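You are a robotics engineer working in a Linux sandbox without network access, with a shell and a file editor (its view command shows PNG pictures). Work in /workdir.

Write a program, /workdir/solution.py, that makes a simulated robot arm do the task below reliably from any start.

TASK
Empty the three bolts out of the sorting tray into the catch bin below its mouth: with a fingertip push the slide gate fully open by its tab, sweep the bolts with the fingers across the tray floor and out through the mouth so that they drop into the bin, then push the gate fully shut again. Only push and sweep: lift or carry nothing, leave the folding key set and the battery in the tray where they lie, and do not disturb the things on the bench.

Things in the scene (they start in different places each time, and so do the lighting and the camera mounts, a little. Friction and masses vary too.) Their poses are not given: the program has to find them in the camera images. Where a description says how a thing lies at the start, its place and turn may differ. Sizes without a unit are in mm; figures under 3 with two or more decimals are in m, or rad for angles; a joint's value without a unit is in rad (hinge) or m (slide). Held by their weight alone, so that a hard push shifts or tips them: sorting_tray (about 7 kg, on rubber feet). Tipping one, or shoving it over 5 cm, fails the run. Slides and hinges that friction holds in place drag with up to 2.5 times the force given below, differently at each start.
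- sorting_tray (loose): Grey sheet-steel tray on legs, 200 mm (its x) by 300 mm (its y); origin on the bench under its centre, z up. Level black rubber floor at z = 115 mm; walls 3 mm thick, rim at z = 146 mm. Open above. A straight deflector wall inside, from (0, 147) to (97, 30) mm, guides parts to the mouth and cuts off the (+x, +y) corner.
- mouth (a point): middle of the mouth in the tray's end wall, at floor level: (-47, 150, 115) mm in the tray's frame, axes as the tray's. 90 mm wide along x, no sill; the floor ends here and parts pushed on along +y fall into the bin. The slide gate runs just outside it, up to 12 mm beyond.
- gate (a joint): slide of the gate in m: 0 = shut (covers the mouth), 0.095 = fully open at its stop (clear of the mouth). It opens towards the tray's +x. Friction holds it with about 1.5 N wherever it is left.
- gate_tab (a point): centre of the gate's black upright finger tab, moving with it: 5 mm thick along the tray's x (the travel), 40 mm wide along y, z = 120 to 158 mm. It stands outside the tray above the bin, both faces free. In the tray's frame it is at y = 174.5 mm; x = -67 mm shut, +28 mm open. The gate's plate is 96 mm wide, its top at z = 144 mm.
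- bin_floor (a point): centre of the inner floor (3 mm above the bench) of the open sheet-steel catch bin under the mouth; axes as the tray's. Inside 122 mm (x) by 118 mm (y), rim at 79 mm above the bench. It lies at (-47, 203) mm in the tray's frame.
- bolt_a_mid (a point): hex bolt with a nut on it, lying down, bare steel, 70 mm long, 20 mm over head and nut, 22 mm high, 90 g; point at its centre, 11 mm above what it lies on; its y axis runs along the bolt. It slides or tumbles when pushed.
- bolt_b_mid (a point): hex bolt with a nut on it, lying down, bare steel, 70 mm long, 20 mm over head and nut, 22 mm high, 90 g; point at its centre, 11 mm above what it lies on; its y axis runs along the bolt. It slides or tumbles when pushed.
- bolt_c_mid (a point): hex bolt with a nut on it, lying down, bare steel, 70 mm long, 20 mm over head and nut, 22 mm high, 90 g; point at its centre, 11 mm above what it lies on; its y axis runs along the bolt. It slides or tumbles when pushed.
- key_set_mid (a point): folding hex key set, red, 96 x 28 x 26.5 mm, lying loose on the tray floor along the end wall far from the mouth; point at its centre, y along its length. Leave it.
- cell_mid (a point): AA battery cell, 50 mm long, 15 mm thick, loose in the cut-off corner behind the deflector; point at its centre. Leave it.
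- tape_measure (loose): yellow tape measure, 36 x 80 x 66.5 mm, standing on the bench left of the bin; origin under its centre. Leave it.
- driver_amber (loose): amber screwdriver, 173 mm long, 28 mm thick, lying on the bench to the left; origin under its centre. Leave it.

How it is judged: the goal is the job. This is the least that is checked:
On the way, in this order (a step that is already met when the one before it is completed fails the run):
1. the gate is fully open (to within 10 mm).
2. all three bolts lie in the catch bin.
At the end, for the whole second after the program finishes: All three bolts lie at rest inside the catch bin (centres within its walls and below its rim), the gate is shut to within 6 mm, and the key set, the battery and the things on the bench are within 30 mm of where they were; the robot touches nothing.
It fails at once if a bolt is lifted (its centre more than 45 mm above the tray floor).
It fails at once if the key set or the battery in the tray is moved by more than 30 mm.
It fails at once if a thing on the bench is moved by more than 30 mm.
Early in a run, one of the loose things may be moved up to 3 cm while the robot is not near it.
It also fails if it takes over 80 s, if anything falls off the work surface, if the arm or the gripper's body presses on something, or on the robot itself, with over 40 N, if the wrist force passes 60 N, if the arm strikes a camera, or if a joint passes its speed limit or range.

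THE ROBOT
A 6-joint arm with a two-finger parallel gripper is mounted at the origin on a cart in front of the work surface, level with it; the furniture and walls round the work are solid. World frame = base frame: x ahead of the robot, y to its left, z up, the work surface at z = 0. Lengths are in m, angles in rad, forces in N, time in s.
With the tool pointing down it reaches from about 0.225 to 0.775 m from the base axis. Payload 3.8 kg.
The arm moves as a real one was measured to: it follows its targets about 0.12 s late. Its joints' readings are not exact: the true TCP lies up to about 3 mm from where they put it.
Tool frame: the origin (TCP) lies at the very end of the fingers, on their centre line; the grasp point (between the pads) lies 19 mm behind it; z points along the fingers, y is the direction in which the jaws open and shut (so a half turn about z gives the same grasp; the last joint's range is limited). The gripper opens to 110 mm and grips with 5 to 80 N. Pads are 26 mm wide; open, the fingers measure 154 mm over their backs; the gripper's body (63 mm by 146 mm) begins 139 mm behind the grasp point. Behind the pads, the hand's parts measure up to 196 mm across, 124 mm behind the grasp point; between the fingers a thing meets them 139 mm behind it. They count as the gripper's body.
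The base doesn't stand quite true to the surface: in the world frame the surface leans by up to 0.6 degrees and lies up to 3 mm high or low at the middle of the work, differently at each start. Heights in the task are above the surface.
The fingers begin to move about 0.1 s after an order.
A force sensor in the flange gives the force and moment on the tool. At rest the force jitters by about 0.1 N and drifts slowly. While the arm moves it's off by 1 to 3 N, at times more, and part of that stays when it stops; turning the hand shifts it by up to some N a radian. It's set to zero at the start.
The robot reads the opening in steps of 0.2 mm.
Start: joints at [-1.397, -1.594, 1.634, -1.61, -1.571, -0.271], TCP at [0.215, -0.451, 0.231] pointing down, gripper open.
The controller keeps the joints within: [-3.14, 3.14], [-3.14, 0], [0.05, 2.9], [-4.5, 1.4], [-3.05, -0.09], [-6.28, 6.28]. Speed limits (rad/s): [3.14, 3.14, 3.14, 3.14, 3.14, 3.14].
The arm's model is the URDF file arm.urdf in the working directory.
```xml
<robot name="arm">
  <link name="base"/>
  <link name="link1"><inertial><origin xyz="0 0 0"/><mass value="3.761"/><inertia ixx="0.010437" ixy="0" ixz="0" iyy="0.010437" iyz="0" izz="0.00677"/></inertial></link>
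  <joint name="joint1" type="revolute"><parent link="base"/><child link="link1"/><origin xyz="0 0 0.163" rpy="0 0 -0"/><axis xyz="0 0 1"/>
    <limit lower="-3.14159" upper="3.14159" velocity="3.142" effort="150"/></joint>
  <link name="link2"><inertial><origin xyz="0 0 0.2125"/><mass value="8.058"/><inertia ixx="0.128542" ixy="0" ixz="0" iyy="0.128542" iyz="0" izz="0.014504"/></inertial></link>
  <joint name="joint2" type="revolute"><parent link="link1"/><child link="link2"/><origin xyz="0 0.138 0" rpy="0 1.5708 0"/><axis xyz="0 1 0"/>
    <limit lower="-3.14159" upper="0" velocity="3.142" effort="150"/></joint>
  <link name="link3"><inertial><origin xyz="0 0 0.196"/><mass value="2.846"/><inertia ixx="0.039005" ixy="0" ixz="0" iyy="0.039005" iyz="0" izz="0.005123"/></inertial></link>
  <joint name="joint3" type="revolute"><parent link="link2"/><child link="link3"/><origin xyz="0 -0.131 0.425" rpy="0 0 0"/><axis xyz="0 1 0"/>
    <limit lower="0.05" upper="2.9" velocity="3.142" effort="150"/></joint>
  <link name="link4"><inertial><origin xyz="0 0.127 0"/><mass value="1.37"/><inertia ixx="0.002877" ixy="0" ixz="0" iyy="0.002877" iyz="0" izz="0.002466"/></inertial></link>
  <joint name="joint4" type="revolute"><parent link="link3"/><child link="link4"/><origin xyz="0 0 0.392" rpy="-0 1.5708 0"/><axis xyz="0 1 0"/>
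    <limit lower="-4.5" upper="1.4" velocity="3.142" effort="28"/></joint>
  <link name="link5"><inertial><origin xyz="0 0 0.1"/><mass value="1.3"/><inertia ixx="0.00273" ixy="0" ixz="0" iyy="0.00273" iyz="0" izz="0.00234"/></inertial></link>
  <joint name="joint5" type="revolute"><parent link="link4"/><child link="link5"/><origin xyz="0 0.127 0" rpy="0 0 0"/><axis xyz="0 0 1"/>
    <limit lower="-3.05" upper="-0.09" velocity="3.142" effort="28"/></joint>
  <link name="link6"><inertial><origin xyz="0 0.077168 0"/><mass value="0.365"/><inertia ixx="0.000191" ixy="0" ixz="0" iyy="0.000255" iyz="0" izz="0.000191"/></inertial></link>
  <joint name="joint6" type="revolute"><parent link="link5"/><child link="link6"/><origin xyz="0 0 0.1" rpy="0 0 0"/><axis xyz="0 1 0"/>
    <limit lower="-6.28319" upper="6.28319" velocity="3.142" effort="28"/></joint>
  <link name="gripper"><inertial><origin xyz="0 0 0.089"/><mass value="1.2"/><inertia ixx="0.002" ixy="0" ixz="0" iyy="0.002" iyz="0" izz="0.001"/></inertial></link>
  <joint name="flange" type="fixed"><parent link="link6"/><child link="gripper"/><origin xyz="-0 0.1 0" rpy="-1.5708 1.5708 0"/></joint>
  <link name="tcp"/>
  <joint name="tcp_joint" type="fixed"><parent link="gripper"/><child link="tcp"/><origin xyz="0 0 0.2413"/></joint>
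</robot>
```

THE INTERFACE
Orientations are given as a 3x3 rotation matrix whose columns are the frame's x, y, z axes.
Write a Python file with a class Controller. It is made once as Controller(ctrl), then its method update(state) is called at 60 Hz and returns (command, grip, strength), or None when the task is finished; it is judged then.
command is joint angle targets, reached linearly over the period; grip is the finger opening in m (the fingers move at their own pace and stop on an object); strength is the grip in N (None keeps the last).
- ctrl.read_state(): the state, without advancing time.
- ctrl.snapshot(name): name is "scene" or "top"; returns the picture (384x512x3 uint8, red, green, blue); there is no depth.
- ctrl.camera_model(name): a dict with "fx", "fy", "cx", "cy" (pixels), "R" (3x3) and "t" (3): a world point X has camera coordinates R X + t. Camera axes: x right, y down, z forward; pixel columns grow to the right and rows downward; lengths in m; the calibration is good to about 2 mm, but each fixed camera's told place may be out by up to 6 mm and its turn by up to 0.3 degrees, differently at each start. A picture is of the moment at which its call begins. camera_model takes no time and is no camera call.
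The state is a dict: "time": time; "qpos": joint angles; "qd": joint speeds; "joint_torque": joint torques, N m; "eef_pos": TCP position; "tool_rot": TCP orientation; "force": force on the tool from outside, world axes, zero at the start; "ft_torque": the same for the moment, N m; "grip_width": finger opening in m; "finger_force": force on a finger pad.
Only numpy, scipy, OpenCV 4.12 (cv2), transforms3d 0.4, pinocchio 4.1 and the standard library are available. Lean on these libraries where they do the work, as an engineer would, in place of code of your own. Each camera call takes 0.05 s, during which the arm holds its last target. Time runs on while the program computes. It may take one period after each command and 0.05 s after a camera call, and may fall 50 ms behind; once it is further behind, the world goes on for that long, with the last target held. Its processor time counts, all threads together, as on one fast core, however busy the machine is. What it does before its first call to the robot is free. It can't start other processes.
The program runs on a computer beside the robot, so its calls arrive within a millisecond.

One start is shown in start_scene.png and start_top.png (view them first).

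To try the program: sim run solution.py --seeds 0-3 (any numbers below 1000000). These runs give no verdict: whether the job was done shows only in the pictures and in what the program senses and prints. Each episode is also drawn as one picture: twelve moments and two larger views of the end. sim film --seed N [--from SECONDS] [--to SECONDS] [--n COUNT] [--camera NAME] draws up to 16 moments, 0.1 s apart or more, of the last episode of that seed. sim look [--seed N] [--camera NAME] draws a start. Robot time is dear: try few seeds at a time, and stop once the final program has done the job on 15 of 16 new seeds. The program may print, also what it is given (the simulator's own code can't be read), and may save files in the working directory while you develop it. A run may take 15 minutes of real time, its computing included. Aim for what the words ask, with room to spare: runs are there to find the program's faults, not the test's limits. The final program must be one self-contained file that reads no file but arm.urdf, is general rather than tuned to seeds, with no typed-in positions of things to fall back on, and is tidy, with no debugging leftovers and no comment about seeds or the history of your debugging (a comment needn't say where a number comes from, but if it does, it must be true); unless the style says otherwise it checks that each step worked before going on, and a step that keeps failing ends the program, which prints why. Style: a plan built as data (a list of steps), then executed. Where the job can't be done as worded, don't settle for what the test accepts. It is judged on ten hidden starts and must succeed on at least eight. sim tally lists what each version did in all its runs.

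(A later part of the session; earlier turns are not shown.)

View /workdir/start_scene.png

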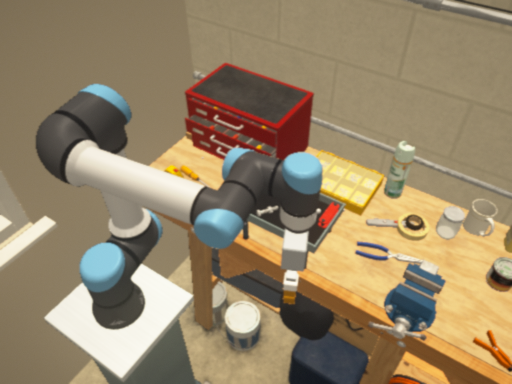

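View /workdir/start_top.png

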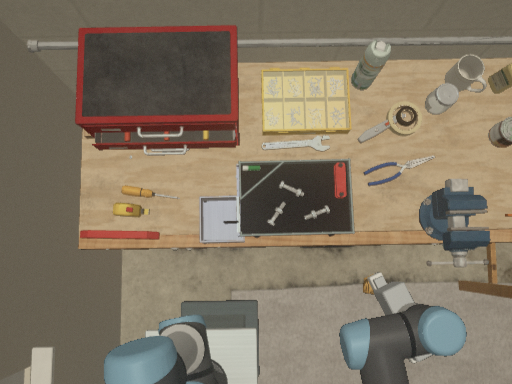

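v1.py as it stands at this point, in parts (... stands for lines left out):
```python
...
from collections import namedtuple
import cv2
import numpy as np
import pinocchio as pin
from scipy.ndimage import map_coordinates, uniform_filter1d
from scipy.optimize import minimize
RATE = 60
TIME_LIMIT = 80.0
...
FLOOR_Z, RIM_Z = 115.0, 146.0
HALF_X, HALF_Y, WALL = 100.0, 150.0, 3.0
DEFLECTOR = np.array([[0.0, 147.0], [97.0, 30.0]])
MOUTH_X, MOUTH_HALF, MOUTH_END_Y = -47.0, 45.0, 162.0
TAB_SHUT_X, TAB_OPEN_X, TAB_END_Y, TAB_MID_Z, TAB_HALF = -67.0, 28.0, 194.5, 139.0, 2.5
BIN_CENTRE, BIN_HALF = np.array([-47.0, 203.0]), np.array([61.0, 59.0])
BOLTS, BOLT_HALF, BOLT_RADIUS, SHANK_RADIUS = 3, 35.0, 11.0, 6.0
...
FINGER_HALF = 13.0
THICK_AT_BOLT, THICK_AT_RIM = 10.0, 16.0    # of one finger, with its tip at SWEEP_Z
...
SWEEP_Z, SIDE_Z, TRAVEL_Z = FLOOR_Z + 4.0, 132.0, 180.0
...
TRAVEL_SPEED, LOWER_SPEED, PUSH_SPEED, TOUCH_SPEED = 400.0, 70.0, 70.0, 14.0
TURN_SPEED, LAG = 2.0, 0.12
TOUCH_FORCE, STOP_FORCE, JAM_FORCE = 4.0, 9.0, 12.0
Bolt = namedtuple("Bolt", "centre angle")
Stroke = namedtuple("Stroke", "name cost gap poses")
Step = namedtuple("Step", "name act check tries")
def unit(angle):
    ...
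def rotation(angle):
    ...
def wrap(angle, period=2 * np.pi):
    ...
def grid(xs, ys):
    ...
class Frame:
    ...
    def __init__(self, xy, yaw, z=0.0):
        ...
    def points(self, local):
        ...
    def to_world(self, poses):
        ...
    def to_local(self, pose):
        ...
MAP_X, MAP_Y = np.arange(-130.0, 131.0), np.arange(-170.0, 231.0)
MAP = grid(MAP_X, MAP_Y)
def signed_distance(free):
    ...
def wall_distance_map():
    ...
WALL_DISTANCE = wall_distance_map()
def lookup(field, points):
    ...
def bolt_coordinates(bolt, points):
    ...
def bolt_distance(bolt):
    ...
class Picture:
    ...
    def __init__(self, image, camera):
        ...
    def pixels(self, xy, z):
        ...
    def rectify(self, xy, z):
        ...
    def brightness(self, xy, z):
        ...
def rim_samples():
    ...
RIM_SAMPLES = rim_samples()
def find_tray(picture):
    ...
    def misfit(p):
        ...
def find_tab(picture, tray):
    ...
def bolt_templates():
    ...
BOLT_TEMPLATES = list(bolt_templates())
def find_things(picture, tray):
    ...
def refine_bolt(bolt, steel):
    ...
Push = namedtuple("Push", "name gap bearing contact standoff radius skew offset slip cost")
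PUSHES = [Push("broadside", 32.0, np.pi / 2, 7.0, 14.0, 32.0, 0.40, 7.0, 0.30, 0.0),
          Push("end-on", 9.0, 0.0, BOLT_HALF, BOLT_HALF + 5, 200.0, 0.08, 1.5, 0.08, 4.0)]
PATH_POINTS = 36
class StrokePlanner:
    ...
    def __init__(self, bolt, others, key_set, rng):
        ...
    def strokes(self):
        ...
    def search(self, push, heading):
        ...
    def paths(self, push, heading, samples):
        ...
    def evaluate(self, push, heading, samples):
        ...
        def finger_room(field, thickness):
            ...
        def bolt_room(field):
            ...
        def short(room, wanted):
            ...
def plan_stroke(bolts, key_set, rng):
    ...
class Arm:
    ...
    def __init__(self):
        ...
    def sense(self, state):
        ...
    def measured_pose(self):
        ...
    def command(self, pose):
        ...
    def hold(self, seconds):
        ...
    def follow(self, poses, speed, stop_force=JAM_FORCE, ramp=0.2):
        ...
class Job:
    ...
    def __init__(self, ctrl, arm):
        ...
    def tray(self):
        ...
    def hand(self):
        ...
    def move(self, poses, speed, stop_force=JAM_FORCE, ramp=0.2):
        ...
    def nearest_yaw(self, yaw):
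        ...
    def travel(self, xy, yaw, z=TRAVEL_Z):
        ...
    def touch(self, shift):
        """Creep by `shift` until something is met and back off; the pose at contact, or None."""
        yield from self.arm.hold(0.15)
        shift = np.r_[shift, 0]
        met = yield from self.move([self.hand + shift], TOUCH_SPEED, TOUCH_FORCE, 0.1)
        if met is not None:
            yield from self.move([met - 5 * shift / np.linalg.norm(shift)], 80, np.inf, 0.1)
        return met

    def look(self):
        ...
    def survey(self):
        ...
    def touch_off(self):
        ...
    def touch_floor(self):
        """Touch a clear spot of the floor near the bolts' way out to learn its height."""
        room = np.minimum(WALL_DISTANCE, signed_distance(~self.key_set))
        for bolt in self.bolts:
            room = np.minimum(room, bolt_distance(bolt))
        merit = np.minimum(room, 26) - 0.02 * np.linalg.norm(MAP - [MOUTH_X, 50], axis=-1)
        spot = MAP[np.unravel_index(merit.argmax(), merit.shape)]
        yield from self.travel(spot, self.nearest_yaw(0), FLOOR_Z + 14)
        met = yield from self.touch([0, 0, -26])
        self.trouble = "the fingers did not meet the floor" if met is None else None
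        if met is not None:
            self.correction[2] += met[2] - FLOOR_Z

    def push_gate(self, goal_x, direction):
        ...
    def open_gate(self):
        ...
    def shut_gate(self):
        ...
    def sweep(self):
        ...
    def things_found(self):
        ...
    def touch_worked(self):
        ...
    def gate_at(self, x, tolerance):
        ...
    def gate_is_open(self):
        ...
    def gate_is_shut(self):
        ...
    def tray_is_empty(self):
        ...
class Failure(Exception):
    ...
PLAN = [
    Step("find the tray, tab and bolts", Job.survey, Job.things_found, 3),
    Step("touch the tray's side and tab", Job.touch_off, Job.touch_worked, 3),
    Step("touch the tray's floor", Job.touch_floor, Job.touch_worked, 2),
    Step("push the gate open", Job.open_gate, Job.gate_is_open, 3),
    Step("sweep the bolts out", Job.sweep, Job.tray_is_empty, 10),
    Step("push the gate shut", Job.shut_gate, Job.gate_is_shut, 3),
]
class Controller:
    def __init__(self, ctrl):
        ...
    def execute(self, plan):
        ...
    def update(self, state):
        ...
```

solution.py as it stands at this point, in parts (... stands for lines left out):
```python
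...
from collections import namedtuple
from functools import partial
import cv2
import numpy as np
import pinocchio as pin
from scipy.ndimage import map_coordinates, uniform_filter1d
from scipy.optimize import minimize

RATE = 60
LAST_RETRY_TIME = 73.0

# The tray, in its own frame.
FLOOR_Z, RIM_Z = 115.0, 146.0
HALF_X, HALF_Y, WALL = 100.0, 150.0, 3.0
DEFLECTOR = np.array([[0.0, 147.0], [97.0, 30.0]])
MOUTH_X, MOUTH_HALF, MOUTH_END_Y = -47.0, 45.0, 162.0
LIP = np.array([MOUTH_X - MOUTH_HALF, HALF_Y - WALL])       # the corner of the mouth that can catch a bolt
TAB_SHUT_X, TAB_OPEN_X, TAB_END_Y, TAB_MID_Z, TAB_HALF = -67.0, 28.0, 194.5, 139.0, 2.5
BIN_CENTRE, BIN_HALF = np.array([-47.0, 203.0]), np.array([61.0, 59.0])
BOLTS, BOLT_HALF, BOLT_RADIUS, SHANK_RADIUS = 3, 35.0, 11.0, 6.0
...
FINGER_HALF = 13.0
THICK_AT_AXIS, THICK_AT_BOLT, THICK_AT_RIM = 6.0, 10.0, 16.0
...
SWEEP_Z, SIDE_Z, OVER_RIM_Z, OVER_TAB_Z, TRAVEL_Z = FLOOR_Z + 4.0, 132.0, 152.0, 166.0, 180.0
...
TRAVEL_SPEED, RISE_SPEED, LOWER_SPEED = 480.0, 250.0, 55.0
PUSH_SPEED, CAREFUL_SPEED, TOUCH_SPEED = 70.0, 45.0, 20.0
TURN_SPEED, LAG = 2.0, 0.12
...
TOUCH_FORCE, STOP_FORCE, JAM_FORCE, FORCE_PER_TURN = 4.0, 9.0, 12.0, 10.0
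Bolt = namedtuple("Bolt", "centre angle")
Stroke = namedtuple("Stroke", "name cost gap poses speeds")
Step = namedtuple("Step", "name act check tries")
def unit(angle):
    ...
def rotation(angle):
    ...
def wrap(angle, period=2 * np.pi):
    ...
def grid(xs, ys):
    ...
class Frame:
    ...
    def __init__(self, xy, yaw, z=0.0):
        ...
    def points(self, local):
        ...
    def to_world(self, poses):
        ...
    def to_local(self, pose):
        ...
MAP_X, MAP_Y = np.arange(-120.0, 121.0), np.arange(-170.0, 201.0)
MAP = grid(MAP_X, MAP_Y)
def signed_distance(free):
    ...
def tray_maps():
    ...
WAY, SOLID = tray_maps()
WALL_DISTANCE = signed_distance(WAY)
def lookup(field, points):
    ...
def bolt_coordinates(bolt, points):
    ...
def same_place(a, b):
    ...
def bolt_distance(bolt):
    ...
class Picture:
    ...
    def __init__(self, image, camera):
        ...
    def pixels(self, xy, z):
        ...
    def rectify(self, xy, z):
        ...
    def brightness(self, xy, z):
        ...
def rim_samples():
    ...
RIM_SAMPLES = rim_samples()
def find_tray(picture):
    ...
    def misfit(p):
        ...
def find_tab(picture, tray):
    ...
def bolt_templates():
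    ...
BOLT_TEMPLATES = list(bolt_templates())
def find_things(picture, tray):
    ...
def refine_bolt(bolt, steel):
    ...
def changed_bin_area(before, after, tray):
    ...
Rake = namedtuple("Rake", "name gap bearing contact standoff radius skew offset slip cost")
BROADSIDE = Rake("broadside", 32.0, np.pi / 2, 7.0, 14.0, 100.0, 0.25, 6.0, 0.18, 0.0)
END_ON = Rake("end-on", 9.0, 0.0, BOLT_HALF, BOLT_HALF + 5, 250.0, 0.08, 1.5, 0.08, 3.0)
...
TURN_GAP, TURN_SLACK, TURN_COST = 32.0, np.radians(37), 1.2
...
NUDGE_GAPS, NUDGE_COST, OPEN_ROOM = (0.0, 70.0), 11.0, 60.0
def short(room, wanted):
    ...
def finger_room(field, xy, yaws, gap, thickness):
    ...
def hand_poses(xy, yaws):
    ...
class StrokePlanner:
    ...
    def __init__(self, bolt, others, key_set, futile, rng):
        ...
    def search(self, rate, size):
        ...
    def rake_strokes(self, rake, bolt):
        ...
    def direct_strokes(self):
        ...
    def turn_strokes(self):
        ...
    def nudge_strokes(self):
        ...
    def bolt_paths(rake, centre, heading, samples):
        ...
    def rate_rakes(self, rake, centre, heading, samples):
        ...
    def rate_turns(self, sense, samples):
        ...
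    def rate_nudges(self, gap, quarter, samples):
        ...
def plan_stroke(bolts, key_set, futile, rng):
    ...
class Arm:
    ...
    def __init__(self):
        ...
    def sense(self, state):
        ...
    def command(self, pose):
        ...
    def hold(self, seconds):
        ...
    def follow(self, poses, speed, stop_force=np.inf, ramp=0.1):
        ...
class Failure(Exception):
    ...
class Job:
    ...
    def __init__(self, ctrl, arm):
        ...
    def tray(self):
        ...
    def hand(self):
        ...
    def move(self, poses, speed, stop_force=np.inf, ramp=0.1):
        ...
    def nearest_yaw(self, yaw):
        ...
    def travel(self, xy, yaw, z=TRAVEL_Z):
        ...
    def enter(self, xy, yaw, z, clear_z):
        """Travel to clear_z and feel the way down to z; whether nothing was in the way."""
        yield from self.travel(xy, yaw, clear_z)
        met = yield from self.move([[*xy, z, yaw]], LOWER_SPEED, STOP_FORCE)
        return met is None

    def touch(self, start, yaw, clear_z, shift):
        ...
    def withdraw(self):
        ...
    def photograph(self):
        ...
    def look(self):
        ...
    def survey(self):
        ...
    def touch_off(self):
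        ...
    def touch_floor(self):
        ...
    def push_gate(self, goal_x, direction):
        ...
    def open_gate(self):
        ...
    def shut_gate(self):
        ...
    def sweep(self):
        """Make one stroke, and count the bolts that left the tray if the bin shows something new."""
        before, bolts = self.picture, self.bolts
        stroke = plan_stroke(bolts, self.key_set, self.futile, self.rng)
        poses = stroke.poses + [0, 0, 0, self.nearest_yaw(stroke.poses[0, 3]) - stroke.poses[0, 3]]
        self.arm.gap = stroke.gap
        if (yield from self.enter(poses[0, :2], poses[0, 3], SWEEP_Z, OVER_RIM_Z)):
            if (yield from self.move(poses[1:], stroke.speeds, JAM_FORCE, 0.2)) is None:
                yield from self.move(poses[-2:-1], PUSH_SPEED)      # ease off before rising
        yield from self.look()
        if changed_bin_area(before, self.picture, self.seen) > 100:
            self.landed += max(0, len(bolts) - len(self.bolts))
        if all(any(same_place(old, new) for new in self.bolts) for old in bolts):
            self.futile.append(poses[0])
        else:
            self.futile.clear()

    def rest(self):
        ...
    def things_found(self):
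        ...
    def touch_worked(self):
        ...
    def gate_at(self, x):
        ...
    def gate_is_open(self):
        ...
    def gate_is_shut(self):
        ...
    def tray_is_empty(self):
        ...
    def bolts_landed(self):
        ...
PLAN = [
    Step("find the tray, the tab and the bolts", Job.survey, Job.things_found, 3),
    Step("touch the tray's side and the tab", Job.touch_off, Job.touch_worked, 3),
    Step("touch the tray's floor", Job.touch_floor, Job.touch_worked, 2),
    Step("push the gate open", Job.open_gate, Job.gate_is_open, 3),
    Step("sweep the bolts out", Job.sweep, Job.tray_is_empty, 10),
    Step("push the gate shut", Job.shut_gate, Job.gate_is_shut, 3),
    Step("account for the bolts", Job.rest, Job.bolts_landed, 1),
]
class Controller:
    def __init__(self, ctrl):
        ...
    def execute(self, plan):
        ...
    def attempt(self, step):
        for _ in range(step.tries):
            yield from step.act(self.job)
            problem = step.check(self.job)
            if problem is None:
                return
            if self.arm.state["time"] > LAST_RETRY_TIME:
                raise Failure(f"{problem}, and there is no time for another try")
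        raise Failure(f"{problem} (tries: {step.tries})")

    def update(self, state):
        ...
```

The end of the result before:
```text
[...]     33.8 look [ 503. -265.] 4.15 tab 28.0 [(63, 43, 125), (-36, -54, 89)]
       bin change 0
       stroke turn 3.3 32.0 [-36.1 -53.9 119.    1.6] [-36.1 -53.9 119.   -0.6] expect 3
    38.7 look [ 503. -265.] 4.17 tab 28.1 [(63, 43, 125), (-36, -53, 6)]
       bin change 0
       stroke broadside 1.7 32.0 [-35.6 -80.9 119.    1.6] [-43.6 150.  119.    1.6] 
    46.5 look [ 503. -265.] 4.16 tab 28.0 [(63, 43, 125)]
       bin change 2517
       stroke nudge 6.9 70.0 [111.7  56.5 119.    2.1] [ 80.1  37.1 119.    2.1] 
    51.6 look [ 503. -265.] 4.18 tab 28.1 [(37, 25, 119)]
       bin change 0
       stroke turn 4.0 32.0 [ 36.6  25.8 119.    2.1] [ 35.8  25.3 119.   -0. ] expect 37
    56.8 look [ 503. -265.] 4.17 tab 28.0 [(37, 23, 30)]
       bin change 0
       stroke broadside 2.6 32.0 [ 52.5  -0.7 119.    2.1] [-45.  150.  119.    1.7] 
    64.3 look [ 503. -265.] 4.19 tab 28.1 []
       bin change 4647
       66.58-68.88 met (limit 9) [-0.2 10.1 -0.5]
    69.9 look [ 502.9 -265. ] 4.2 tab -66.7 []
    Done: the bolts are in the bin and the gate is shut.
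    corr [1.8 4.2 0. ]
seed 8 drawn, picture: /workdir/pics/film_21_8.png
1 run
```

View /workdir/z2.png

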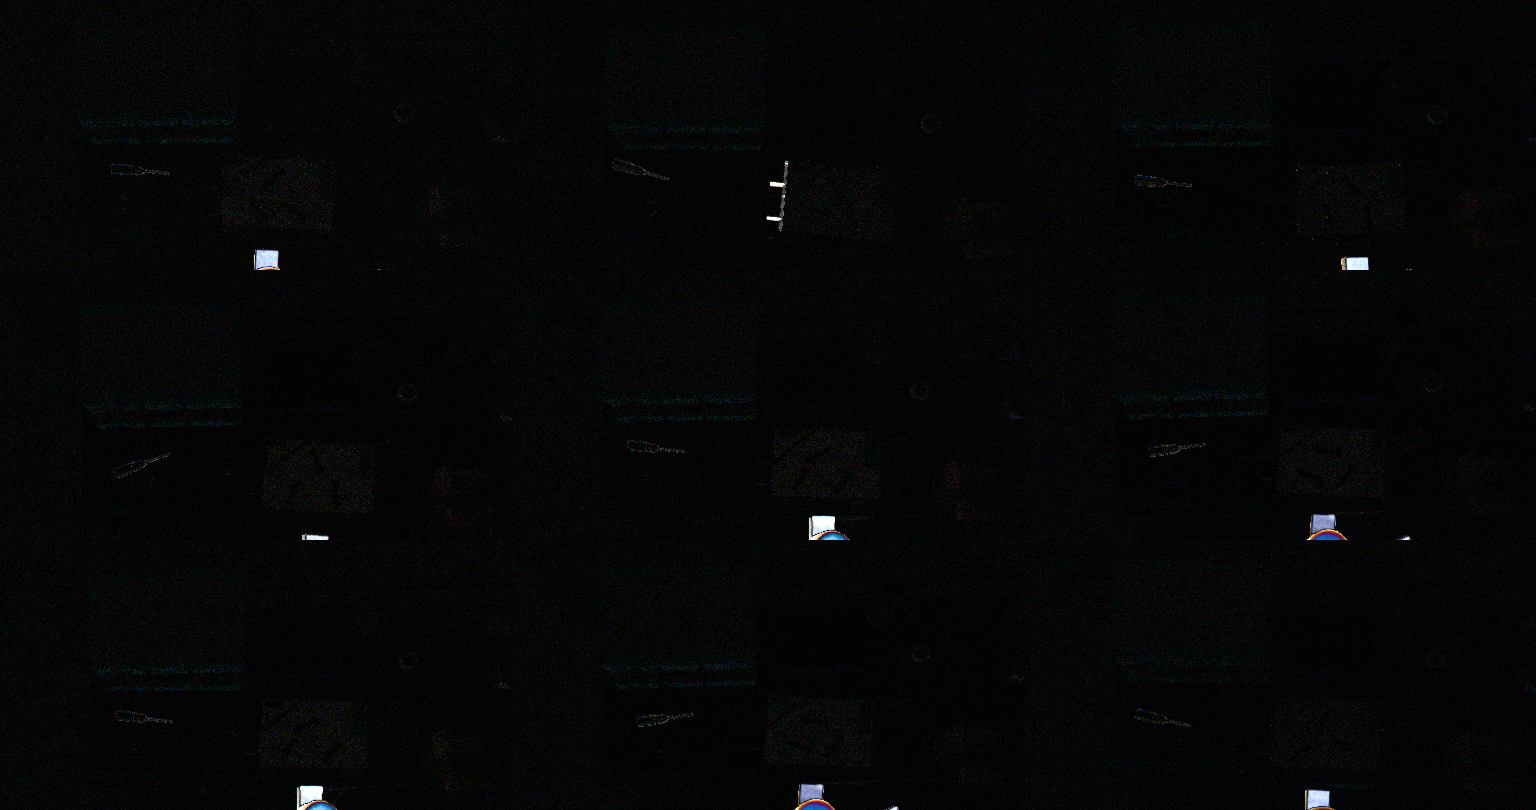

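```bash
cd /workdir; python - <<'E'
import pickle,glob,numpy as np
for f in sorted(glob.glob('data/old/log_*'))[-7:]:
    S=np.array(pickle.load(open(f,'rb'))['st']);S=S[S[:,0]<15]
    v=np.linalg.norm(np.diff(S[:,4:7],axis=0),axis=1)*60
    idx=np.flatnonzero(abs(v-20)<.05);out=[]
    for seg in np.split(idx,np.flatnonzero(np.diff(idx)>1)+1):
        if len(seg)>20: out.append(np.linalg.norm(S[seg[0]-6:seg[-1]-8,8:11]-S[seg[0]-6,8:11],axis=1).max())
    print(np.round(out,1))
s=open('solution.py').read()
def rep(a,b):
    global s
    assert a in s,a
    s=s.replace(a,b)
rep("LAST_RETRY_TIME = 73.0","LAST_RETRY_TIME = 72.0      # s; a try begun later would overrun the 80 s allowed")
rep('''            if problem is None:
                return
''','''            print(f"{self.arm.state['time']:4.1f} s  {step.name}: {problem or 'done'}")
            if problem is None:
                return
''')
rep('''        return met is None
''','''        if met is not None:
            print("        the fingers met something on the way down")
        return met is None
''')
rep('''      # ease off before rising
''','''      # ease off before rising
            else:
                print("        the stroke jammed")
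''')
rep('''        self.arm.gap = stroke.gap
''','''        print(f"        stroke: {stroke.name}")
        self.arm.gap = stroke.gap
''')
open('solution.py','w').write(s)
E
cat > sab2.py <<'E'

_P=Picture
class Picture(_P):
    def __init__(s,im,cam):
        if not _LOG['st'] or _LOG['st'][-1][0]<2:
            cam=dict(cam);cam['t']=cam['t']-cam['R']@np.array([0.027,0.012,0])
        super().__init__(im,cam)
E
cat solution.py devtail.py sab2.py > dev.py; sim run dev.py --seeds 10; cat solution.py
```

```text
[1.1 1.4 0.9]
[1.1 1.5 0.7]
[1.3 1.  0.9]
[1.3 1.1 1. ]
[1.3 1.  0.9]
[1.1 1.1 0.9]
[1.2 1.3 1. ]
seed 10: ran (59.87 s, 1.17 s of it while the program computed)
  peaks (forces smoothed over 0.04 s; joint_speed as a share of its limit): {'wrist_N': 15.65, 'joint_speed': 0.71}
  printed:
    0.0 look [ 564.1 -285.1] -3.92 tab -55.9 [(-40, -61, 67), (31, 26, 155), (-42, 66, 1)]
    1.2 look [ 564.1 -285.2] -3.94 tab -55.9 [(-40, -61, 67), (31, 26, 155), (-42, 67, 1)]
     1.2 s  find the tray, the tab and the bolts: done
       2.38-3.28 met (limit 9) [ 0.6 -2.3  0.2]
            the fingers met something on the way down
    4.0 look [ 537.1 -297.2] -3.94 tab -55.9 [(-40, -61, 67), (31, 26, 155), (-42, 67, 1)]
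     4.0 s  touch the tray's side and the tab: the fingers did not meet the tray where it was seen
       5.78-7.28 met (limit 4) [ 0.6 -2.9  0. ]
       9.74-11.22 met (limit 4) [ 0.3  1.3 -0.2]
    12.3 look [ 537.1 -297.1] -3.93 tab -55.9 [(-40, -61, 67), (31, 26, 155), (-42, 67, 1)]
    12.3 s  touch the tray's side and the tab: done
       14.68-15.61 met (limit 4) [4.1 0.8 0.1]
    15.6 s  touch the tray's floor: done
       17.46-19.64 met (limit 9) [ 3.5  1.2 -0.1]
    20.8 look [ 537.1 -297.2] -3.97 tab 28.9 [(-40, -61, 67), (31, 26, 155), (-42, 67, 1)]
    20.8 s  push the gate open: done
       stroke broadside 1.0 32.0 [-41.7  39.4 119.    1.6] [-43.8 150.  119.    1.6] 
            stroke: broadside
    27.0 look [ 537.1 -297.2] -3.96 tab 28.9 [(-40, -61, 67), (31, 26, 155)]
       bin change 1050
    27.0 s  sweep the bolts out: the tray still holds 2 of the bolts
       stroke turn 3.4 32.0 [-39.8 -61.1 119.    1.2] [-39.8 -61.1 119.   -0.6] expect 2
            stroke: turn
    32.7 look [ 537.1 -297.2] -3.96 tab 28.9 [(31, 26, 155), (-40, -61, 4)]
       bin change 0
    32.7 s  sweep the bolts out: the tray still holds 2 of the bolts
       stroke broadside 1.9 32.0 [-36.8 -88.7 119.    1.7] [-43.3 150.  119.    1.6] 
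            stroke: broadside
    40.5 look [ 537.1 -297.2] -3.95 tab 29.0 [(31, 26, 155)]
       bin change 2940
    40.5 s  sweep the bolts out: the tray still holds 1 of the bolts
       stroke turn 3.8 32.0 [ 31.2  25.8 119.    2.7] [ 31.2  25.7 119.    4.4] expect 35
            stroke: turn
    45.5 look [ 537.1 -297.2] -3.96 tab 28.9 [(31, 23, 38)]
       bin change 0
    45.5 s  sweep the bolts out: the tray still holds 1 of the bolts
       stroke broadside 2.2 32.0 [ 49.8   1.2 119.    2.3] [-43.9 150.  119.    1.8] 
            stroke: broadside
    52.6 look [ 537.1 -297.2] -3.96 tab 28.9 []
       bin change 2342
    52.7 s  sweep the bolts out: done
       54.95-57.27 met (limit 9) [ 0.9 -2.7  0.2]
    58.3 look [ 537.1 -297.1] -3.96 tab -66.3 []
    58.3 s  push the gate shut: done
    58.6 s  account for the bolts: done
    Done: the bolts are in the bin and the gate is shut.
    corr [ 1.8 -1.7  1.3]
seed 10 drawn, picture: /workdir/pics/film_22_10.png
1 run
"""Empty the bolts out of the sorting tray: open the gate, sweep, shut the gate.

The top camera finds the tray, the gate's tab and the bolts; three light touches tie
what it sees to the arm's own coordinates.  Each bolt is then swept out with the two
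fingers held apart like a rake, and the tray is looked at afresh after every stroke.

Lengths are in mm, angles in rad.  A hand pose is (x, y, z, yaw) of the fingertips with
the tool pointing down, yaw being the direction of the tool's x axis.
"""
from collections import namedtuple
from functools import partial

import cv2
import numpy as np
import pinocchio as pin
from scipy.ndimage import map_coordinates, uniform_filter1d
from scipy.optimize import minimize

RATE = 60
LAST_RETRY_TIME = 72.0      # s; a try begun later would overrun the 80 s allowed

# The tray, in its own frame.
FLOOR_Z, RIM_Z = 115.0, 146.0
HALF_X, HALF_Y, WALL = 100.0, 150.0, 3.0
DEFLECTOR = np.array([[0.0, 147.0], [97.0, 30.0]])
MOUTH_X, MOUTH_HALF, MOUTH_END_Y = -47.0, 45.0, 162.0
LIP = np.array([MOUTH_X - MOUTH_HALF, HALF_Y - WALL])       # the corner of the mouth that can catch a bolt
TAB_SHUT_X, TAB_OPEN_X, TAB_END_Y, TAB_MID_Z, TAB_HALF = -67.0, 28.0, 194.5, 139.0, 2.5
BIN_CENTRE, BIN_HALF = np.array([-47.0, 203.0]), np.array([61.0, 59.0])
BOLTS, BOLT_HALF, BOLT_RADIUS, SHANK_RADIUS = 3, 35.0, 11.0, 6.0

# The fingers are wedges with flat sides; thicknesses are of one finger with its tip at SWEEP_Z.
FINGER_HALF = 13.0
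THICK_AT_AXIS, THICK_AT_BOLT, THICK_AT_RIM = 6.0, 10.0, 16.0

# Heights of the fingertips in the tray's frame.
SWEEP_Z, SIDE_Z, OVER_RIM_Z, OVER_TAB_Z, TRAVEL_Z = FLOOR_Z + 4.0, 132.0, 152.0, 166.0, 180.0

# Speeds (mm/s), the hand's rate of turn (rad/s) and the arm's lag (s).
TRAVEL_SPEED, RISE_SPEED, LOWER_SPEED = 480.0, 250.0, 55.0
PUSH_SPEED, CAREFUL_SPEED, TOUCH_SPEED = 70.0, 45.0, 20.0
TURN_SPEED, LAG = 2.0, 0.12

# Changes of force (N) that end a move, and how far a turn of the hand may shift the sensor (N/rad).
TOUCH_FORCE, STOP_FORCE, JAM_FORCE, FORCE_PER_TURN = 4.0, 9.0, 12.0, 10.0

Bolt = namedtuple("Bolt", "centre angle")
Stroke = namedtuple("Stroke", "name cost gap poses speeds")
Step = namedtuple("Step", "name act check tries")


def unit(angle):
    return np.stack([np.cos(angle), np.sin(angle)], -1)


def rotation(angle):
    return np.array([[np.cos(angle), -np.sin(angle)], [np.sin(angle), np.cos(angle)]])


def wrap(angle, period=2 * np.pi):
    return (angle + period / 2) % period - period / 2


def grid(xs, ys):
    return np.stack(np.meshgrid(xs, ys, indexing="ij"), -1).astype(float)


class Frame:
    """A level frame at (x, y, z), turned by yaw."""

    def __init__(self, xy, yaw, z=0.0):
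        self.xy, self.yaw, self.z = np.asarray(xy, float), yaw, z

    def points(self, local):
        return local @ rotation(self.yaw).T + self.xy

    def to_world(self, poses):
        poses = np.asarray(poses, float)
        return np.concatenate([self.points(poses[..., :2]), poses[..., 2:] + [self.z, self.yaw]], -1)

    def to_local(self, pose):
        return np.r_[(pose[:2] - self.xy) @ rotation(self.yaw), pose[2:] - [self.z, self.yaw]]


# ---------------------------------------------------------------- seeing

# A 1 mm map of the tray floor and the drop beyond the mouth.
MAP_X, MAP_Y = np.arange(-120.0, 121.0), np.arange(-170.0, 201.0)
MAP = grid(MAP_X, MAP_Y)


def signed_distance(free):
    free = free.astype(np.uint8)
    inside, outside = (cv2.distanceTransform(m, cv2.DIST_L2, cv2.DIST_MASK_PRECISE) for m in (free, 1 - free))
    return np.where(free, inside - 0.5, 0.5 - outside)


def tray_maps():
    """Where a bolt may go, and where the tray, its cut-off corner and the open gate bar a finger."""
    x, y = MAP[..., 0], MAP[..., 1]
    along = (DEFLECTOR[1] - DEFLECTOR[0]) / np.linalg.norm(DEFLECTOR[1] - DEFLECTOR[0])
    before_deflector = (MAP - DEFLECTOR[0]) @ [along[1], -along[0]] > WALL / 2
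    floor = (abs(x) < HALF_X - WALL) & (abs(y) < HALF_Y - WALL) & before_deflector
    mouth = (abs(x - MOUTH_X) < MOUTH_HALF) & (y > 0)
    drop = (x < TAB_OPEN_X - TAB_HALF) & (y > MOUTH_END_Y)
    way = floor | mouth | drop
    return way, ~way & (abs(x) <= HALF_X) & (y >= -HALF_Y)


WAY, SOLID = tray_maps()
WALL_DISTANCE = signed_distance(WAY)


def lookup(field, points):
    i = np.clip(points[..., 0] - MAP_X[0] + 0.5, 0, len(MAP_X) - 1).astype(int)
    j = np.clip(points[..., 1] - MAP_Y[0] + 0.5, 0, len(MAP_Y) - 1).astype(int)
    return field[i, j]


def bolt_coordinates(bolt, points):
    return np.moveaxis((points - bolt.centre) @ rotation(bolt.angle), -1, 0)


def same_place(a, b):
    return np.linalg.norm(a.centre - b.centre) < 6 and abs(wrap(a.angle - b.angle, np.pi)) < 0.2


def bolt_distance(bolt):
    along, across = bolt_coordinates(bolt, MAP)
    return np.hypot(np.clip(abs(along) - BOLT_HALF + 6, 0, None), across) - BOLT_RADIUS


class Picture:
    """A top-camera picture that is sampled at points of the world."""

    def __init__(self, image, camera):
        self.image, self.camera = image.astype(np.float32), camera
        self.grey = self.image.mean(2)

    def pixels(self, xy, z):
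        c = self.camera
        p = (xy @ c["R"][:, :2].T + z * c["R"][:, 2]) / 1000 + c["t"]
        return c["fx"] * p[..., 0] / p[..., 2] + c["cx"], c["fy"] * p[..., 1] / p[..., 2] + c["cy"]

    def rectify(self, xy, z):
        u, v = (a.astype(np.float32) for a in self.pixels(xy, z))
        return cv2.remap(self.image, u, v, cv2.INTER_CUBIC, borderValue=(255, 255, 255))

    def brightness(self, xy, z):
        return map_coordinates(self.grey, self.pixels(xy, z)[::-1], order=1)


def rim_samples():
    """Points on the rim and the deflector, and points beside them that lie over the floor."""
    x, y = HALF_X - WALL / 2, HALF_Y - WALL / 2
    edges = [((-x, 140), (-x, -140)), ((-90, -y), (90, -y)), ((x, -140), (x, 140)), ((90, y), (10, y)),
             DEFLECTOR, DEFLECTOR[::-1]]
    on, beside = [], []
    for a, b in np.array(edges, float):
        length = np.linalg.norm(b - a)
        on.append(np.linspace(a, b, int(length / 4)))
        beside.append(on[-1] + 4.5 * np.array([a[1] - b[1], b[0] - a[0]]) / length)
    return np.array([np.vstack(on), np.vstack(beside)])


RIM_SAMPLES = rim_samples()


def find_tray(picture):
    """The tray's frame: a dark patch of the right size, refined on its bright rim."""
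    def misfit(p):
        on, beside = picture.brightness(Frame(p[:2], p[2] / HALF_Y).points(RIM_SAMPLES), RIM_Z)
        return np.mean(beside - on)

    reach = grid(np.arange(200.0, 900.0, 3.0), np.arange(-800.0, 800.0, 3.0))
    value = picture.rectify(reach, RIM_Z).max(2)
    for darkness in (65, 50, 80, 100, 38):
        _, labels, stats, _ = cv2.connectedComponentsWithStats((value < darkness).astype(np.uint8))
        for k in 1 + np.flatnonzero(stats[1:, cv2.CC_STAT_AREA] > 3000):
            centre, size, degrees = cv2.minAreaRect(reach[labels == k].astype(np.float32))
            if np.abs(np.sort(size) - [2 * HALF_X - 10, 2 * HALF_Y - 10]).max() > 20:
                continue
            yaw = np.radians(degrees) + (size[0] > size[1]) * np.pi / 2
            starts = [np.r_[centre, wrap(yaw + turn) * HALF_Y] for turn in (0, np.pi)]
            fits = [minimize(misfit, p, method="Nelder-Mead", options=dict(
                initial_simplex=p + 3 * np.eye(4, 3), xatol=0.05, fatol=0.05)) for p in starts]
            best = min(fits, key=lambda fit: fit.fun)
            if best.fun < -30:
                return Frame(best.x[:2], best.x[2] / HALF_Y)
    return None


def find_tab(picture, tray):
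    """The x of the gate's black tab, or None."""
    xs = np.arange(TAB_SHUT_X - 12, TAB_OPEN_X + 12, 0.5)
    profile = picture.brightness(tray.points(grid(xs, np.arange(168.0, 190.0))), TAB_MID_Z).mean(1)
    dark = np.clip(0.6 * np.median(profile) - profile, 0, None) * (abs(xs - xs[profile.argmin()]) < 8)
    return float(dark @ xs / dark.sum()) if dark.any() else None


def bolt_templates():
    patch = grid(np.arange(-38.0, 39.0, 2), np.arange(-38.0, 39.0, 2))
    for angle in np.radians(np.arange(0, 180, 7.5)):
        along, across = bolt_coordinates(Bolt(np.zeros(2), angle), patch)
        bar = np.clip((BOLT_HALF + 1 - abs(along)) / 2, 0, 1) * np.clip((SHANK_RADIUS + 1 - abs(across)) / 2, 0, 1)
        yield angle, (bar / bar.sum()).astype(np.float32)


BOLT_TEMPLATES = list(bolt_templates())


def find_things(picture, tray):
    """The bolts on the tray floor, and a mask of the red key set."""
    colour = picture.rectify(tray.points(MAP), FLOOR_Z + BOLT_RADIUS)
    floor = (WALL_DISTANCE > 4) & (MAP[..., 1] < HALF_Y - 2)
    red = floor & (colour[..., 0] > 1.5 * colour[..., 1] + 20)
    key_set = np.zeros(floor.shape, np.uint8)
    if red.any():
        cv2.fillConvexPoly(key_set, cv2.convexHull(cv2.findNonZero(red.astype(np.uint8))), 1)
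    floor &= cv2.dilate(key_set, np.ones((5, 5))) == 0
    grey = colour.mean(2)
    steel = (np.clip((grey - np.median(grey[floor]) - 35) / 45, 0, 1) * floor).astype(np.float32)

    bolts = []
    while len(bolts) < BOLTS:
        coarse = np.ascontiguousarray(steel[::2, ::2])
        matches = np.array([cv2.filter2D(coarse, -1, template, borderType=cv2.BORDER_CONSTANT)
                            for _, template in BOLT_TEMPLATES])
        k, i, j = np.unravel_index(matches.argmax(), matches.shape)
        if matches[k, i, j] < 0.3:
            break
        bolts.append(refine_bolt(Bolt(MAP[2 * i, 2 * j], BOLT_TEMPLATES[k][0]), steel))
        along, across = bolt_coordinates(bolts[-1], MAP)
        steel[(abs(along) < BOLT_HALF + 3) & (abs(across) < BOLT_RADIUS + 1)] = 0
    return bolts, key_set > 0


def refine_bolt(bolt, steel):
    along, across = bolt_coordinates(bolt, MAP)
    near = (abs(along) < BOLT_HALF + 4) & (abs(across) < BOLT_RADIUS + 1) & (steel > 0.5)
    slope, shift = np.polyfit(along[near], across[near], 1)
    ends = np.array([along[near].min(), along[near].max()])
    middle = ends.mean()
    overhanging = bolt.centre[1] + ends * np.sin(bolt.angle) > HALF_Y - 6
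    if overhanging.sum() == 1:      # only the end that lies over the floor is seen truly
        middle = ends[0] + BOLT_HALF if overhanging[1] else ends[1] - BOLT_HALF
    return Bolt(bolt.centre + rotation(bolt.angle) @ [middle, shift], bolt.angle + np.arctan(slope))


def changed_bin_area(before, after, tray):
    """How many square mm of the bin's floor look different between two pictures."""
    low, high = BIN_CENTRE - BIN_HALF, BIN_CENTRE + BIN_HALF
    floor = tray.points(grid(np.arange(low[0], high[0]), np.arange(HALF_Y, high[1])))
    change = cv2.GaussianBlur(after.rectify(floor, BOLT_RADIUS) - before.rectify(floor, BOLT_RADIUS), (0, 0), 1.5)
    return int((np.linalg.norm(change - np.median(change, (0, 1)), axis=2) > 15).sum())


# ---------------------------------------------------------------- planning strokes

# Ways to rake a bolt out: the finger gap; the push direction from the bolt's axis; the distance
# from the fingers to the bolt's centre while pushing and while coming down; the tightest curve
# (a rolling bolt runs straight on out of a tight one); how far the push may start askew and off
# centre; the sideways slip it stands; its base cost.
Rake = namedtuple("Rake", "name gap bearing contact standoff radius skew offset slip cost")
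BROADSIDE = Rake("broadside", 32.0, np.pi / 2, 7.0, 14.0, 100.0, 0.25, 6.0, 0.18, 0.0)
END_ON = Rake("end-on", 9.0, 0.0, BOLT_HALF, BOLT_HALF + 5, 250.0, 0.08, 1.5, 0.08, 3.0)

# To turn a bolt, the open fingers come down on either side of it and push its two ends round.
# They never close on it, so the hand turns by TURN_SLACK before they meet it.
TURN_GAP, TURN_SLACK, TURN_COST = 32.0, np.radians(37), 1.2

# A nudge is made with the fingers shut, or so wide that the trailing one stays outside the tray.
NUDGE_GAPS, NUDGE_COST, OPEN_ROOM = (0.0, 70.0), 11.0, 60.0


def short(room, wanted):
    return np.clip(wanted - room, 0, None)


def finger_room(field, xy, yaws, gap, thickness):
< truncated lines 340-478 >
...          + 0.2 * short(HALF_Y - pivot[:, 1], 25))
        return costs, hand_poses(hand, yaws), centre, angle

    def rate_nudges(self, gap, quarter, samples):
        """Straight pushes with the back of one finger, rated by the room that the bolt gains."""
        turn, offset, behind, length = samples.T
        headings = quarter + turn * np.pi / 4
        ahead, length = unit(headings), 32 + 18 * length
        start = (self.bolt.centre + 14 * offset[:, None] * unit(headings + np.pi / 2)
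                 - (gap / 2 + 32 + 24 * behind)[:, None] * ahead)
        goal = self.bolt.centre + length[:, None] * ahead
        finish = start + (length + 32 + 24 * behind - THICK_AT_AXIS - BOLT_RADIUS)[:, None] * ahead
        hand = np.linspace(start, finish, 12, axis=1)
        yaws = np.repeat(headings[:, None] - np.pi / 2, 12, 1)
        body = goal + np.array([-28, 0, 28])[:, None, None] * unit(self.bolt.angle)

        room = np.minimum(np.minimum(self.walls, self.others + 20), OPEN_ROOM)
        gain = np.where(goal[:, 1] > MOUTH_END_Y + 5, OPEN_ROOM, lookup(room, goal)) - lookup(room, self.bolt.centre)
        fingers_to_solids = finger_room(self.solids, hand, yaws, gap, THICK_AT_RIM).min(1)
        fingers_to_others = finger_room(self.others, hand, yaws, gap, THICK_AT_BOLT)
        landing = finger_room(self.itself, start, yaws[:, 0], gap, THICK_AT_AXIS)
        costs = (NUDGE_COST - 0.2 * gain + offset ** 2 + 100 * short(HALF_Y - start[:, 1], FINGER_HALF)
                 + 0.3 * short(fingers_to_solids, 4) + 100 * short(fingers_to_solids, 2)
                 + 0.3 * short(landing, 3) + 100 * short(fingers_to_others[:, 0], 1)
                 + 0.3 * short(fingers_to_others.min(1), 3)
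                 + 0.3 * short(lookup(self.walls, body).min(0), 12))
        return costs, hand_poses(hand, yaws)


def plan_stroke(bolts, key_set, futile, rng):
    """The cheapest stroke; the dearer kinds are searched only if no cheap stroke has been found."""
    planners = [StrokePlanner(bolt, [b for b in bolts if b is not bolt], key_set, futile, rng) for bolt in bolts]
    strokes = []
    for kind, good_enough in ((StrokePlanner.direct_strokes, 2.0), (StrokePlanner.turn_strokes, 4.5),
                              (StrokePlanner.nudge_strokes, np.inf)):
        strokes += [stroke for planner in planners for stroke in kind(planner)]
        best = min(strokes, key=lambda stroke: stroke.cost)
        if best.cost < good_enough:
            break
    return best


# ---------------------------------------------------------------- moving

class Arm:
    """Cartesian moves as generators that yield one command a period."""

    def __init__(self):
        self.model = pin.buildModelFromUrdf("arm.urdf")
        self.data, self.tcp = self.model.createData(), self.model.getFrameId("tcp")
        self.state = self.joints = self.pose = self.gap = None

    def sense(self, state):
        self.state = state
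        if self.joints is None:
            self.joints, self.gap = np.array(state["qpos"]), 1000 * state["grip_width"]
            self.pose = np.r_[1000 * state["eef_pos"], np.arctan2(state["tool_rot"][1, 0], state["tool_rot"][0, 0])]

    def command(self, pose):
        c, s = unit(pose[3])
        goal = pin.SE3(np.array([[c, s, 0], [s, -c, 0], [0, 0, -1.0]]), pose[:3] / 1000)
        for _ in range(2):
            jacobian = pin.computeFrameJacobian(self.model, self.data, self.joints, self.tcp)
            pin.framesForwardKinematics(self.model, self.data, self.joints)
            error = pin.log6(self.data.oMf[self.tcp].actInv(goal)).vector
            self.joints = self.joints + np.linalg.solve(jacobian, error)
        self.pose = np.array(pose)
        return self.joints, self.gap / 1000, None

    def hold(self, seconds):
        for _ in range(round(seconds * RATE)):
            yield self.command(self.pose)

    def follow(self, poses, speed, stop_force=np.inf, ramp=0.1):
        """Run through the poses, at one speed or one per leg, rounding the corners over `ramp` seconds.

        If the force changes by stop_force, the arm backs off and returns the pose at which it did.
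        """
        poses = np.vstack([self.pose, poses])
        legs = np.diff(poses, axis=0)
        durations = np.hypot(np.linalg.norm(legs[:, :3], axis=1) / speed, legs[:, 3] / TURN_SPEED)
        times = np.r_[0, np.cumsum(durations + 1e-6)]
        ticks = np.arange(-ramp / 2, times[-1] + ramp / 2 + LAG, 1 / RATE)
        track = np.stack([np.interp(ticks, times, column) for column in poses.T], 1)
        track = uniform_filter1d(track, 2 * round(ramp * RATE / 2) + 1, axis=0, mode="nearest")
        forces = [np.array(self.state["force"])]
        for i, pose in enumerate(track):
            yield self.command(pose)
            forces.append(np.array(self.state["force"]))
            earlier = max(0, i - RATE // 3)
            if any(np.linalg.norm(forces[-1] - forces[k]) > stop_force + FORCE_PER_TURN * abs(pose[3] - track[k, 3])
                   for k in (0, earlier)):
                met = np.r_[1000 * self.state["eef_pos"], pose[3]]
                back = np.r_[track[earlier, :3] - pose[:3], 0]
                yield self.command(met)
                yield from self.follow([met + 5 * back / (np.linalg.norm(back) + 1e-9)], PUSH_SPEED)
                return met
        return None


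class Failure(Exception):
    pass


class Job:
    """The actions and checks of the plan; poses are in the tray's frame."""

    def __init__(self, ctrl, arm):
        self.ctrl, self.arm = ctrl, arm
        self.rng = np.random.default_rng(0)
        self.picture = self.seen = self.tab = self.key_set = self.trouble = None
        self.bolts, self.futile, self.landed = [], [], 0
        self.correction = np.zeros(3)       # the arm's coordinates minus the camera's

    @property
    def tray(self):
        return Frame(self.seen.xy + self.correction[:2], self.seen.yaw, self.correction[2])

    @property
    def hand(self):
        return self.tray.to_local(self.arm.pose)

    def move(self, poses, speed, stop_force=np.inf, ramp=0.1):
        met = yield from self.arm.follow(self.tray.to_world(poses), speed, stop_force, ramp)
        return None if met is None else self.tray.to_local(met)

    def nearest_yaw(self, yaw):
        """The yaw, give or take half turns, that is closest to the hand's without winding up the wrist."""
        present = np.clip(self.hand[3], 0, np.pi)
        return present + wrap(yaw - present, np.pi)

    def travel(self, xy, yaw, z=TRAVEL_Z):
        """Rise, cross over the tray and come down to a height z that is known to be clear."""
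        x, y, _, present = self.hand
        poses = [[x, y, TRAVEL_Z, present], [*xy, TRAVEL_Z, yaw], [*xy, z, yaw]]
        yield from self.move(poses, np.array([RISE_SPEED, TRAVEL_SPEED, RISE_SPEED]), ramp=0.25)

    def enter(self, xy, yaw, z, clear_z):
        """Travel to clear_z and feel the way down to z; whether nothing was in the way."""
        yield from self.travel(xy, yaw, clear_z)
        met = yield from self.move([[*xy, z, yaw]], LOWER_SPEED, STOP_FORCE)
        if met is not None:
            print("        the fingers met something on the way down")
        return met is None

    def touch(self, start, yaw, clear_z, shift):
        """Creep from `start` by `shift` until something is met; the pose at contact, or None."""
        if not (yield from self.enter(start[:2], self.nearest_yaw(yaw), start[2], clear_z)):
            return None
        yield from self.arm.hold(0.15)
        return (yield from self.move([self.hand + [*shift, 0]], TOUCH_SPEED, TOUCH_FORCE))

    def withdraw(self):
        """Draw the hand back towards the base, out of the camera's way."""
        base_side = np.sign(self.tray.to_local(np.zeros(4))[0])
        yield from self.travel((base_side * (HALF_X + 135), 40), self.hand[3])

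    def photograph(self):
        for _ in range(4):
            picture = Picture(self.ctrl.snapshot("top"), self.ctrl.camera_model("top"))
            seen = find_tray(picture)
            tab = None if seen is None else find_tab(picture, seen)
            if tab is not None:
                self.picture, self.seen, self.tab = picture, seen, tab
                self.bolts, self.key_set = find_things(picture, seen)
                return
            yield from self.arm.hold(0.3)
        raise Failure("the tray and its tab are not in sight")

    def look(self):
        yield from self.withdraw()
        yield from self.photograph()

    # Actions.

    def survey(self):
        """Look from the start, and again from beside the tray."""
        self.arm.gap = 0.0
        yield from self.photograph()
        yield from self.look()

    def touch_off(self):
        """Touch the side wall and the end of the tab to learn the camera's error in x and y."""
        before, margin, at_tab = self.seen, 18, None
        wall_x, tab_y = -HALF_X - FINGER_HALF, TAB_END_Y + FINGER_HALF
        at_wall = yield from self.touch((wall_x - margin, 100, SIDE_Z), 0, OVER_TAB_Z, (2 * margin, 0, 0))
        if at_wall is not None:
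            self.correction[:2] += rotation(before.yaw) @ [at_wall[0] - wall_x, 0]
            at_tab = yield from self.touch((self.tab, tab_y + margin, SIDE_Z), np.pi / 2, OVER_TAB_Z,
                                           (0, -2 * margin, 0))
        if at_tab is not None:
            self.correction[:2] += rotation(before.yaw) @ [0, at_tab[1] - tab_y]
        yield from self.look()
        self.trouble = None
        if at_tab is None:
            self.trouble = "the fingers did not meet the tray where it was seen"
        elif np.linalg.norm(self.seen.points(BIN_CENTRE) - before.points(BIN_CENTRE)) > 2:
            self.trouble = "the tray moved meanwhile"
        if self.trouble:
            self.correction[:2] = 0

    def touch_floor(self):
        """Touch a clear spot of the floor near the bolts' way out to learn its height."""
        room = np.min([WALL_DISTANCE, signed_distance(~self.key_set), *map(bolt_distance, self.bolts)], 0)
        merit = np.minimum(room, 26) - 0.02 * np.linalg.norm(MAP - [MOUTH_X, 50], axis=-1)
        merit[MAP[..., 1] > HALF_Y - 26] = -np.inf
        spot = MAP[np.unravel_index(merit.argmax(), merit.shape)]
        met = yield from self.touch((*spot, FLOOR_Z + 10), 0, OVER_RIM_Z, (0, 0, -20))
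        if met is None:
            self.trouble = "the fingers did not meet the floor where it should be"
            yield from self.look()
        else:
            self.trouble = None
            self.correction[2] += met[2] - FLOOR_Z

    def push_gate(self, goal_x, direction):
        """Push the tab with the side of the shut fingers until the gate meets its stop."""
        self.arm.gap = 0.0
        y, yaw, behind = TAB_END_Y - 14, self.nearest_yaw(0), direction * (TAB_HALF + FINGER_HALF)
        if (yield from self.enter((self.tab - behind - 8 * direction, y), yaw, SIDE_Z, OVER_TAB_Z)):
            poses = [[goal_x - behind + direction * past, y, SIDE_Z, yaw] for past in (-7, 4)]
            if (yield from self.move(poses, np.array([PUSH_SPEED, TOUCH_SPEED]), STOP_FORCE, 0.2)) is None:
                yield from self.move([self.hand - [5 * direction, 0, 0, 0]], PUSH_SPEED)
        yield from self.look()

    def open_gate(self):
        yield from self.push_gate(TAB_OPEN_X, 1)

    def shut_gate(self):
        yield from self.push_gate(TAB_SHUT_X, -1)

    def sweep(self):
        """Make one stroke, and count the bolts that left the tray if the bin shows something new."""
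        before, bolts = self.picture, self.bolts
        stroke = plan_stroke(bolts, self.key_set, self.futile, self.rng)
        poses = stroke.poses + [0, 0, 0, self.nearest_yaw(stroke.poses[0, 3]) - stroke.poses[0, 3]]
        print(f"        stroke: {stroke.name}")
        self.arm.gap = stroke.gap
        if (yield from self.enter(poses[0, :2], poses[0, 3], SWEEP_Z, OVER_RIM_Z)):
            if (yield from self.move(poses[1:], stroke.speeds, JAM_FORCE, 0.2)) is None:
                yield from self.move(poses[-2:-1], PUSH_SPEED)      # ease off before rising
            else:
                print("        the stroke jammed")
        yield from self.look()
        if changed_bin_area(before, self.picture, self.seen) > 100:
            self.landed += max(0, len(bolts) - len(self.bolts))
        if all(any(same_place(old, new) for new in self.bolts) for old in bolts):
            self.futile.append(poses[0])
        else:
            self.futile.clear()

    def rest(self):
        yield from self.arm.hold(0.2)

    # Checks: each returns what is wrong, or None.

    def things_found(self):
        return None if len(self.bolts) == BOLTS else f"{len(self.bolts)} bolts are in sight"

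    def touch_worked(self):
        return self.trouble

    def gate_at(self, x):
        return None if abs(self.tab - x) < 3 else f"the gate is {abs(self.tab - x):.0f} mm from its stop"

    def gate_is_open(self):
        return self.gate_at(TAB_OPEN_X)

    def gate_is_shut(self):
        return self.gate_at(TAB_SHUT_X)

    def tray_is_empty(self):
        return f"the tray still holds {len(self.bolts)} of the bolts" if self.bolts else None

    def bolts_landed(self):
        return None if self.landed >= BOLTS else f"only {self.landed} of them were seen to reach the bin"


PLAN = [
    Step("find the tray, the tab and the bolts", Job.survey, Job.things_found, 3),
    Step("touch the tray's side and the tab", Job.touch_off, Job.touch_worked, 3),
    Step("touch the tray's floor", Job.touch_floor, Job.touch_worked, 2),
    Step("push the gate open", Job.open_gate, Job.gate_is_open, 3),
    Step("sweep the bolts out", Job.sweep, Job.tray_is_empty, 10),
    Step("push the gate shut", Job.shut_gate, Job.gate_is_shut, 3),
    Step("account for the bolts", Job.rest, Job.bolts_landed, 1),
]


class Controller:
    def __init__(self, ctrl):
        cv2.setNumThreads(1)
        self.arm = Arm()
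        self.job = Job(ctrl, self.arm)
        self.commands = self.execute(PLAN)

    def execute(self, plan):
        for step in plan:
            try:
                yield from self.attempt(step)
            except Failure as failure:
                print(f"Stopped: could not {step.name}: {failure}.")
                return
        print("Done: the bolts are in the bin and the gate is shut.")

    def attempt(self, step):
        for _ in range(step.tries):
            yield from step.act(self.job)
            problem = step.check(self.job)
            print(f"{self.arm.state['time']:4.1f} s  {step.name}: {problem or 'done'}")
            if problem is None:
                return
            if self.arm.state["time"] > LAST_RETRY_TIME:
                raise Failure(f"{problem}, and there is no time for another try")
        raise Failure(f"{problem} (tries: {step.tries})")

    def update(self, state):
        self.arm.sense(state)
        return next(self.commands, None)
```

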